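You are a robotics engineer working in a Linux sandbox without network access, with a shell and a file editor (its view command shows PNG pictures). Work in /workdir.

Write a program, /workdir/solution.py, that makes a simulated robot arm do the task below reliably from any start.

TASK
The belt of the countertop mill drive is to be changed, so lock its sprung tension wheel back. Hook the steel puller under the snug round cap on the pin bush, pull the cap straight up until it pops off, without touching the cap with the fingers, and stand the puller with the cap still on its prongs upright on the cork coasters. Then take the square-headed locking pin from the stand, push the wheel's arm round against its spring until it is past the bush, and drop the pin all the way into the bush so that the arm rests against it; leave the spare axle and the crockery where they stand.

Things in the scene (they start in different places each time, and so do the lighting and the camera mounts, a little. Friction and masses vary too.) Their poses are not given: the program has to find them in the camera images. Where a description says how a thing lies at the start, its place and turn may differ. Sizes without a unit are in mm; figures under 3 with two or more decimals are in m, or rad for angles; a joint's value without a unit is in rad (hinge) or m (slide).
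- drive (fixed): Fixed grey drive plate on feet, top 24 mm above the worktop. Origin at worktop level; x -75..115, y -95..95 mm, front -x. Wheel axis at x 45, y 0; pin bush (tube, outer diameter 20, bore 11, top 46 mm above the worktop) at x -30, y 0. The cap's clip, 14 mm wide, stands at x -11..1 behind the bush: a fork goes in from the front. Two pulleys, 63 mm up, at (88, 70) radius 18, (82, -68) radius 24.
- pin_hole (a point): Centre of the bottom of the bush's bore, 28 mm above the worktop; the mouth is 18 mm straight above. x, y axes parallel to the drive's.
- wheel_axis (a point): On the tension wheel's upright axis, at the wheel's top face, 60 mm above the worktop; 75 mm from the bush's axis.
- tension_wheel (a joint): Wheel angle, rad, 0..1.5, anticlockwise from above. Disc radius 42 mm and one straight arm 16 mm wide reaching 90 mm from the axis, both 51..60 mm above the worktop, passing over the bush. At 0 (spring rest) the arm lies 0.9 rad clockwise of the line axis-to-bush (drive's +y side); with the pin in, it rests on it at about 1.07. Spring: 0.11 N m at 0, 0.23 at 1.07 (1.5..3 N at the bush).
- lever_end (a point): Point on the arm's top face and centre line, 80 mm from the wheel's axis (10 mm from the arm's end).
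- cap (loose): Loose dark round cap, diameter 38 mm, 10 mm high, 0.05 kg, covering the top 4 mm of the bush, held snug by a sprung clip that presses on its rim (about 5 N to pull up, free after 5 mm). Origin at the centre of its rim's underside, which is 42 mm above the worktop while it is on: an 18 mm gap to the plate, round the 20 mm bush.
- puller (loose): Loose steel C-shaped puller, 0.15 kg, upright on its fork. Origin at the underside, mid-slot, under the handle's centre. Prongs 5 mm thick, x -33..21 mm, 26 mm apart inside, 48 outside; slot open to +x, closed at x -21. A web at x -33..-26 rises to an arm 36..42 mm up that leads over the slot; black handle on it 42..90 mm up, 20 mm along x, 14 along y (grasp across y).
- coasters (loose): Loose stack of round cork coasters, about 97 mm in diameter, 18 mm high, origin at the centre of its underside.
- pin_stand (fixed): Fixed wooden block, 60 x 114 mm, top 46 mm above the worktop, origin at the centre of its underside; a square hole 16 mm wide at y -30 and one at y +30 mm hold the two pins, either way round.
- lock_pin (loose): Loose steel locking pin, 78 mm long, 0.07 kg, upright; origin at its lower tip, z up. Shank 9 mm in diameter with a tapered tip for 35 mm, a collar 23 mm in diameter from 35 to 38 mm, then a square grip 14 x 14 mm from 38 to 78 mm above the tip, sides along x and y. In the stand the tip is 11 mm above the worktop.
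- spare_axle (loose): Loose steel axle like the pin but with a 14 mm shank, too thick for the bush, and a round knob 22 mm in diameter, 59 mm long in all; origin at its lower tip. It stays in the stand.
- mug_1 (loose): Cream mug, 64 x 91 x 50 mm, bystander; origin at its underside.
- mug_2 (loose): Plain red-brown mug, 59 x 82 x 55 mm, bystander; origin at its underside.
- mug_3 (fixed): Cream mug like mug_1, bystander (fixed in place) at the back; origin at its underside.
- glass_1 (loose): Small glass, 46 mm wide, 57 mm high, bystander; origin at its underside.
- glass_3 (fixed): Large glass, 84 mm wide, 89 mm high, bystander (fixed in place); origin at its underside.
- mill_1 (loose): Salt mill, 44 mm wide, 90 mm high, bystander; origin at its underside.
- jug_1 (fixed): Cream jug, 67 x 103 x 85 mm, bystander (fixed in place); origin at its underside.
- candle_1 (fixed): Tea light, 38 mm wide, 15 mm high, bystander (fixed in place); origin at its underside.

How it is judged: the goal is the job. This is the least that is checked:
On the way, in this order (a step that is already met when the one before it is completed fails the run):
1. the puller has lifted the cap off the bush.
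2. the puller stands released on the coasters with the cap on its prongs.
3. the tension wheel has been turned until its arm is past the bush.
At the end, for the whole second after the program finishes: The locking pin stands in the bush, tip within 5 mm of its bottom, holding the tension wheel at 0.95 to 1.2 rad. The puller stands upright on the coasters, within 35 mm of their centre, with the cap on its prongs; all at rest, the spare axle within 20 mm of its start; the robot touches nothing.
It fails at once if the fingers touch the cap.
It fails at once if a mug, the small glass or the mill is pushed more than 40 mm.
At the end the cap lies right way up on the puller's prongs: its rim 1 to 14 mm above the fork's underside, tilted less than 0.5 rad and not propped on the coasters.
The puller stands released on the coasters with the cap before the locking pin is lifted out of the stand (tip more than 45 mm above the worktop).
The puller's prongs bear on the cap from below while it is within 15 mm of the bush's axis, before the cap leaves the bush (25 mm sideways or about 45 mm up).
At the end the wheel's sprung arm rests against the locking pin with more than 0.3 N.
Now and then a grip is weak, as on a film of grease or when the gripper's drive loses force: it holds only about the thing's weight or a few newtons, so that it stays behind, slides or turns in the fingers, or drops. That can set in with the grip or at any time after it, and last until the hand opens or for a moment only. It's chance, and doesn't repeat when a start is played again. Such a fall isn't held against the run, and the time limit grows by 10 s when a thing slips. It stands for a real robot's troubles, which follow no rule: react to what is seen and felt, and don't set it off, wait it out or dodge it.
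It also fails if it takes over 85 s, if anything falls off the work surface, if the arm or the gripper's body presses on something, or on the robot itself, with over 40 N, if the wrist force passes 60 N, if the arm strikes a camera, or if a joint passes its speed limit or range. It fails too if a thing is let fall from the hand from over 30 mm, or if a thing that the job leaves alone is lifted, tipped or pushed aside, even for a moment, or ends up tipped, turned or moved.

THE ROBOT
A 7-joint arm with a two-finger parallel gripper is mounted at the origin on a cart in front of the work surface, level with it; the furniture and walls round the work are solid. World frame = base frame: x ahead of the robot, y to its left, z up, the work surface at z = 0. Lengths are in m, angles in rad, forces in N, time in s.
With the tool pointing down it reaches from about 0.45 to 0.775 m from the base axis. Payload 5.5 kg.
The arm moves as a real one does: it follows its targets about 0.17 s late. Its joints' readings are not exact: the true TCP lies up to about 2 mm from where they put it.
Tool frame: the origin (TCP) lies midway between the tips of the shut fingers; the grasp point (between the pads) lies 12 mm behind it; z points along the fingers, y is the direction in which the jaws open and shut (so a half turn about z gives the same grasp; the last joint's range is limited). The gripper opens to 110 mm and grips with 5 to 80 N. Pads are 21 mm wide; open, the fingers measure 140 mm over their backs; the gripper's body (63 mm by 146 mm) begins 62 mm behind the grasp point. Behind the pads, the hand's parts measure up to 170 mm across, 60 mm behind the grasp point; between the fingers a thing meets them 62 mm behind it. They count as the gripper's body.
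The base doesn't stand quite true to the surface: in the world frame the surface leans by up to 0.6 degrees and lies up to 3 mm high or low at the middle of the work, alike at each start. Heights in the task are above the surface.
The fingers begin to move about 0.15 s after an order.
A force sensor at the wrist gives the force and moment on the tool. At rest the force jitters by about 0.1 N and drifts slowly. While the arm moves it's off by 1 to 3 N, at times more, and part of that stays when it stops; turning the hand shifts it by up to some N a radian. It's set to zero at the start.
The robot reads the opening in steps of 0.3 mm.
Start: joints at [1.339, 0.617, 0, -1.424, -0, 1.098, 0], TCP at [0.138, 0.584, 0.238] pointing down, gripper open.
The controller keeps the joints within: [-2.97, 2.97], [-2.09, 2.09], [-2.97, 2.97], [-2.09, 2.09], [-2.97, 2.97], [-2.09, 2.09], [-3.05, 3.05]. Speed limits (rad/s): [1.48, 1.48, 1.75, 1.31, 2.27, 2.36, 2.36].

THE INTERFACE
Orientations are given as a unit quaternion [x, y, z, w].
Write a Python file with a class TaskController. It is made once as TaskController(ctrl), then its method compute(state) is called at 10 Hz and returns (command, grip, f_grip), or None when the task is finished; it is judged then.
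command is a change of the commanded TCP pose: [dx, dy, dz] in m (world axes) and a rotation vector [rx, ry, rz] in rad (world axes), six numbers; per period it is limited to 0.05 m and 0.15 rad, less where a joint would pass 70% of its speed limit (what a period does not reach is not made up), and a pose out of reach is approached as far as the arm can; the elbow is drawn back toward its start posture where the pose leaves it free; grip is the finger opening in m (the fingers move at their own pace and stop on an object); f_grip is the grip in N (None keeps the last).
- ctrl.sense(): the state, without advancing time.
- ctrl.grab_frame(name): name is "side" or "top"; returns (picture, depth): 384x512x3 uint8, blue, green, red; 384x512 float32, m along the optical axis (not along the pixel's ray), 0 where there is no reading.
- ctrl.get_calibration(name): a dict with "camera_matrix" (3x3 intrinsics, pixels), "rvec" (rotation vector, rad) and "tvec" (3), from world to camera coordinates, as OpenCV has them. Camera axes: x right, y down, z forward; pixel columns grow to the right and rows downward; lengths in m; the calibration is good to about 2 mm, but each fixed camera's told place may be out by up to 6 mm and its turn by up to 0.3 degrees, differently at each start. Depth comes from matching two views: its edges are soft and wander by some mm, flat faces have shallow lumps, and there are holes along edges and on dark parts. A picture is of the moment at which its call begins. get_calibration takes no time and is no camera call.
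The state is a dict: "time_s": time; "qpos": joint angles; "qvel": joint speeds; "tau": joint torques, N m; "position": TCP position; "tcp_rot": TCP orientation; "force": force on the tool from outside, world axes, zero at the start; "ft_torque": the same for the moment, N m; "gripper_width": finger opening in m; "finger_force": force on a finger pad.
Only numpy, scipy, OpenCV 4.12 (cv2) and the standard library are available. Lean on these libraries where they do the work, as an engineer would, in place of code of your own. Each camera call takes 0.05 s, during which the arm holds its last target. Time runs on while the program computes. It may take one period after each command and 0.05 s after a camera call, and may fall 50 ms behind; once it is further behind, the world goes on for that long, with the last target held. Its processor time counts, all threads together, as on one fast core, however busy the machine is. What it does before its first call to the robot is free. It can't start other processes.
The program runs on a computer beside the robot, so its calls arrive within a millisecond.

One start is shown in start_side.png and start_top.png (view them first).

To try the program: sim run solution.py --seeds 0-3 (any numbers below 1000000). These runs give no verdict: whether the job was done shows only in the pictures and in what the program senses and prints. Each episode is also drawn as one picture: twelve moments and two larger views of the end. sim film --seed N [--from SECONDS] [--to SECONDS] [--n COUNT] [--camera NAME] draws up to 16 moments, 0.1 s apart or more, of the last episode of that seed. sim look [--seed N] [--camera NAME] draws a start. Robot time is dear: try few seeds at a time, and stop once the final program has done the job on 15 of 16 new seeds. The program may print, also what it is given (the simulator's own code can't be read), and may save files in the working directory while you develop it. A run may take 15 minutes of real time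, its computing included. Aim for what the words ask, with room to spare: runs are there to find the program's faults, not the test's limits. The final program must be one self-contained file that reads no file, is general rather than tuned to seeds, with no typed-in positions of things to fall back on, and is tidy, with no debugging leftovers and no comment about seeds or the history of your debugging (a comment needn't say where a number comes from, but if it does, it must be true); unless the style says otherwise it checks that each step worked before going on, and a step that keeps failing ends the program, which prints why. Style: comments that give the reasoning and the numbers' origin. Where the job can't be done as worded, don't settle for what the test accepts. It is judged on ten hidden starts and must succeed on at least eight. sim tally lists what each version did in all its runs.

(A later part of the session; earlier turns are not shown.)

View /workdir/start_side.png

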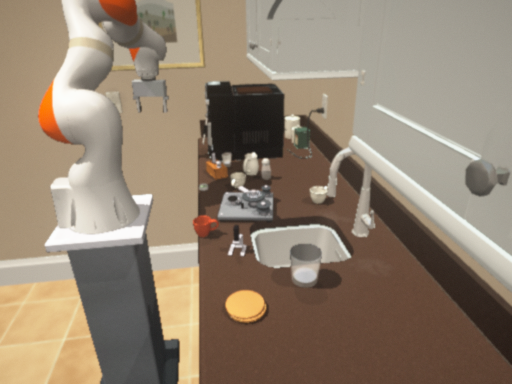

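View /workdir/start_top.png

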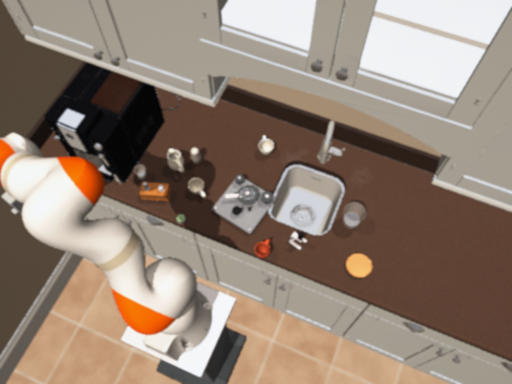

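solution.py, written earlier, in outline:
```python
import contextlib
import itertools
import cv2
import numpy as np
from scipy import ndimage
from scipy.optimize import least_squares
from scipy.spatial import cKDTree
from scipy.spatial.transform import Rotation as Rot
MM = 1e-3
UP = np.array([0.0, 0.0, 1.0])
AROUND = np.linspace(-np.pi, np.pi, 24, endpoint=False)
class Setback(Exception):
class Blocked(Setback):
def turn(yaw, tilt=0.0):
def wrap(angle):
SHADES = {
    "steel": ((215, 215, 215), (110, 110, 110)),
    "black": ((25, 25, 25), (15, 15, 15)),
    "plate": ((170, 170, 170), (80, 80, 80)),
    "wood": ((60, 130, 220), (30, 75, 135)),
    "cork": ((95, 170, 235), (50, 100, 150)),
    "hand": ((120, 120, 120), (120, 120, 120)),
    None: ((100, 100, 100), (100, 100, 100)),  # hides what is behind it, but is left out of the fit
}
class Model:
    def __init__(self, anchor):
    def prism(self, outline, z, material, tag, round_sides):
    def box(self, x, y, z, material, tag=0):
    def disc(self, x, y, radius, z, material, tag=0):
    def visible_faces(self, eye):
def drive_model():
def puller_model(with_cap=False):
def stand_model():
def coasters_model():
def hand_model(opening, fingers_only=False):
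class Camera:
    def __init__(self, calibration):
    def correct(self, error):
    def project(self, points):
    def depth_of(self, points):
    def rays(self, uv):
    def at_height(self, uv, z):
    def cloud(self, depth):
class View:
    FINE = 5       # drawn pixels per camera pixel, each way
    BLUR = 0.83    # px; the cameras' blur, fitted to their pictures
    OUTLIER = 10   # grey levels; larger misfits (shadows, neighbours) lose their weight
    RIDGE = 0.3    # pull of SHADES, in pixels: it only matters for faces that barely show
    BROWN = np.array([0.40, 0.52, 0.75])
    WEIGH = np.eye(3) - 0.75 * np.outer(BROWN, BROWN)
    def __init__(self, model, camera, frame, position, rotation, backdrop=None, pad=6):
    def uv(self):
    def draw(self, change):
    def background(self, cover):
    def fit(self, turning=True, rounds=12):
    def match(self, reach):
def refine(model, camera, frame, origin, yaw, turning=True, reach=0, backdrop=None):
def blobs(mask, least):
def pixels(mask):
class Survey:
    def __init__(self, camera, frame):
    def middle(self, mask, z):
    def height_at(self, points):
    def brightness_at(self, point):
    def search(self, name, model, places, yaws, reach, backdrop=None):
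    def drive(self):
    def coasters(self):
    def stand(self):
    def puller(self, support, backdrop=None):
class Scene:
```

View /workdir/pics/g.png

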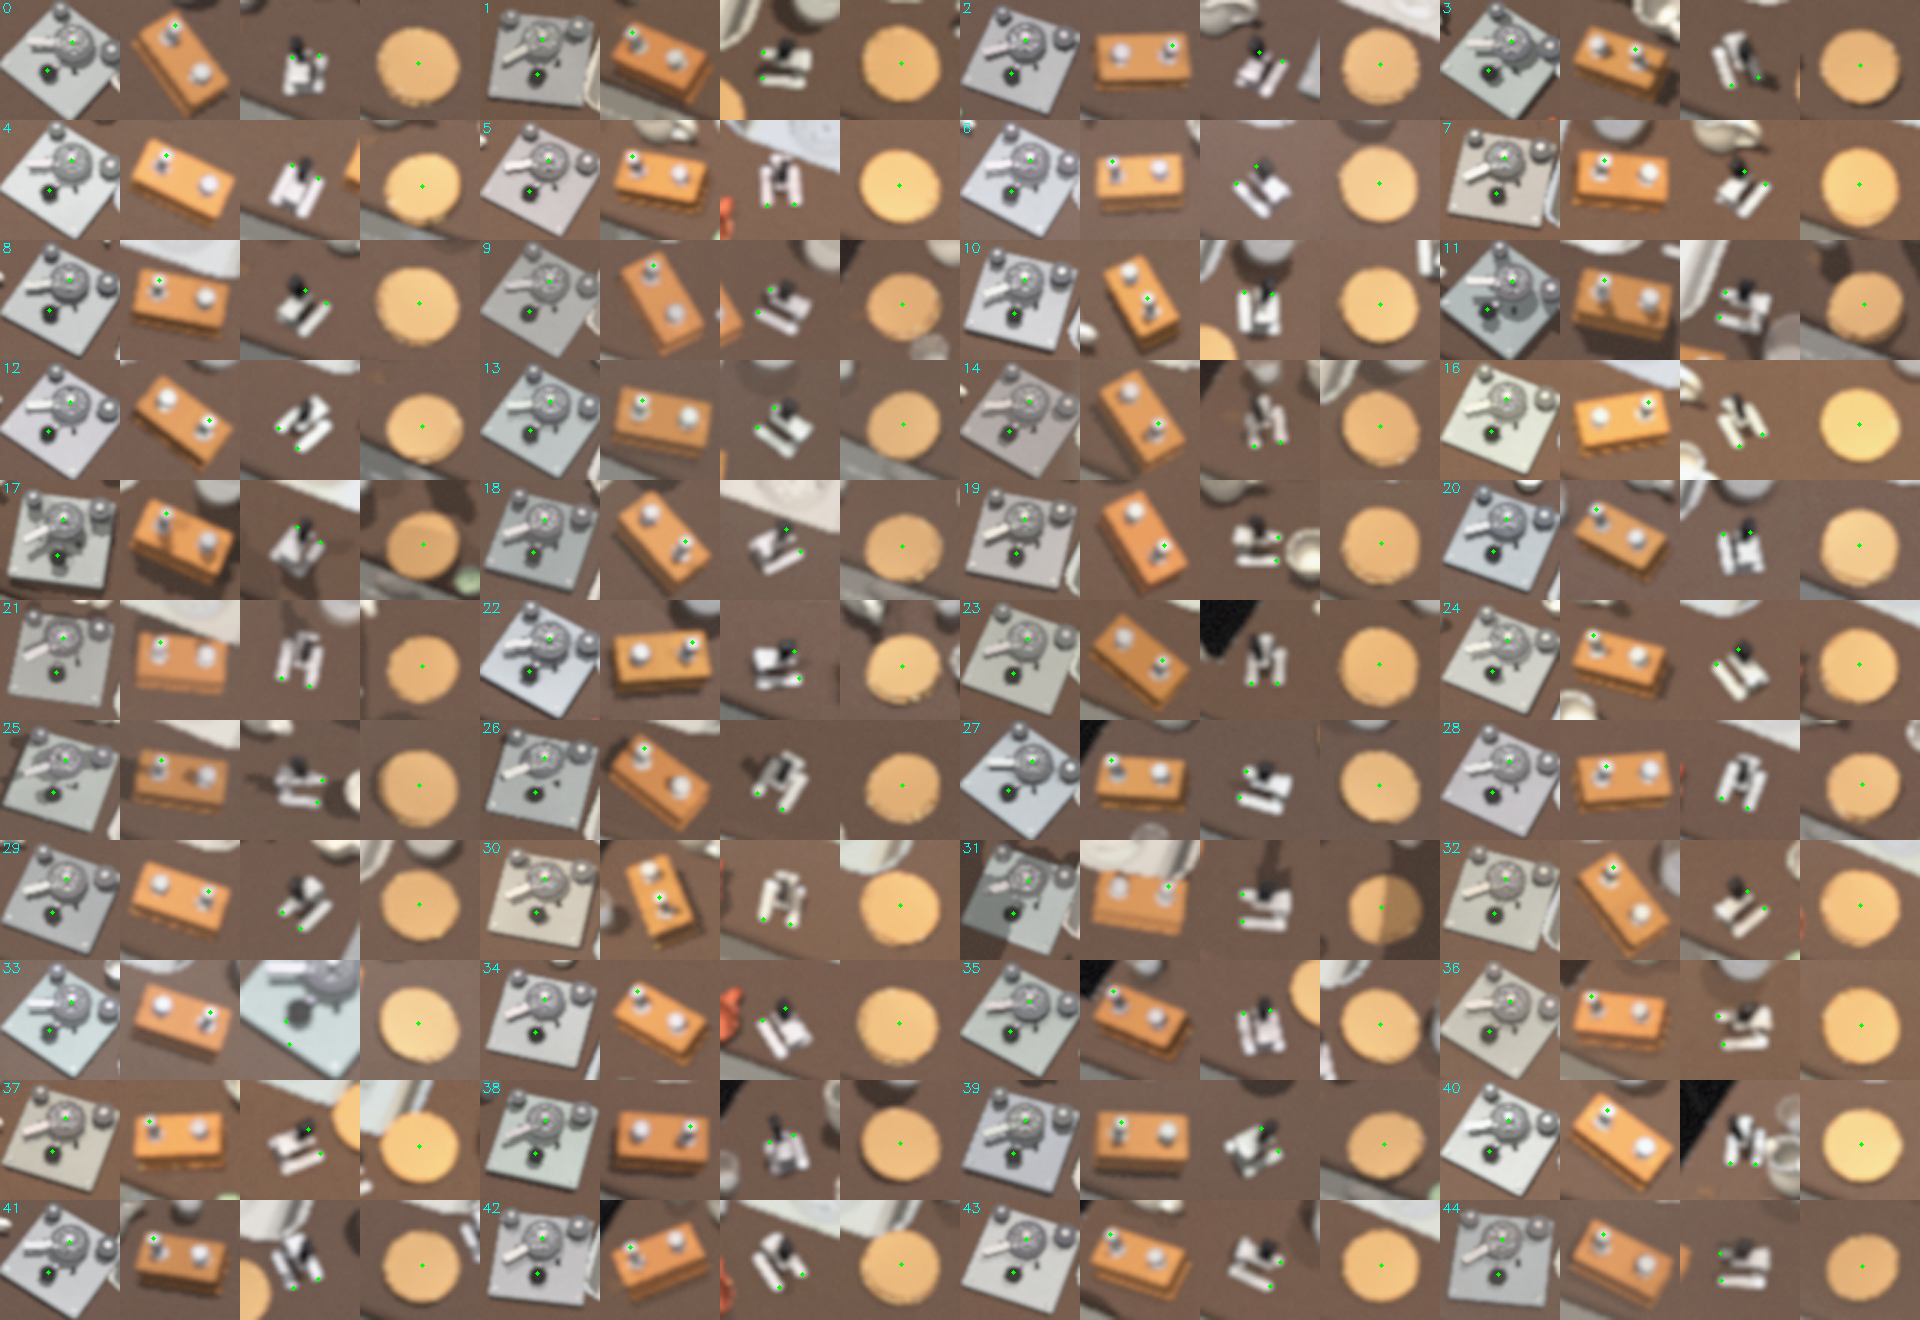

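```bash
cd /workdir; cat > dev/t10.py <<'EOF'
import sys,pickle,glob;sys.path.insert(0,'.');from solution import *
rows=[]
for k in map(int,sys.argv[1:]):
    d=pickle.load(open(f'data/cap{k}.pkl','rb'));cam=Camera(d['top']['cal'])
    P,D=map(np.array,zip(*d['top']['frames'][:3]));fr=(P.mean(0),D.sum(0)/np.maximum((D>0).sum(0),1));s=Survey(cam,fr)
    b,g,r=np.moveaxis(fr[0]+1,-1,0)
    dark=s.area&(fr[0].max(2)<.7*s.worktop_red)&(s.height>.035)
    m=np.dstack([dark*255,s.orange*255,(fr[1]==0)*255]).astype(np.uint8)
    G=lambda x:cv2.cvtColor(np.clip(x,0,255).astype(np.uint8),cv2.COLOR_GRAY2BGR)
    ims=[fr[0].astype(np.uint8),m,G(b/r*255)]
    print(k,s.worktop_red)
    rows.append(np.hstack([cv2.resize(i[130:300,110:410],None,fx=2.1,fy=2.1,interpolation=cv2.INTER_NEAREST) for i in ims]))
cv2.imwrite('pics/g.png',np.vstack(rows))
EOF
python3 dev/t10.py 15 33 31
```

View /workdir/pics/g.png

```text
15 82.0
33 97.66666666666667
31 80.0
```

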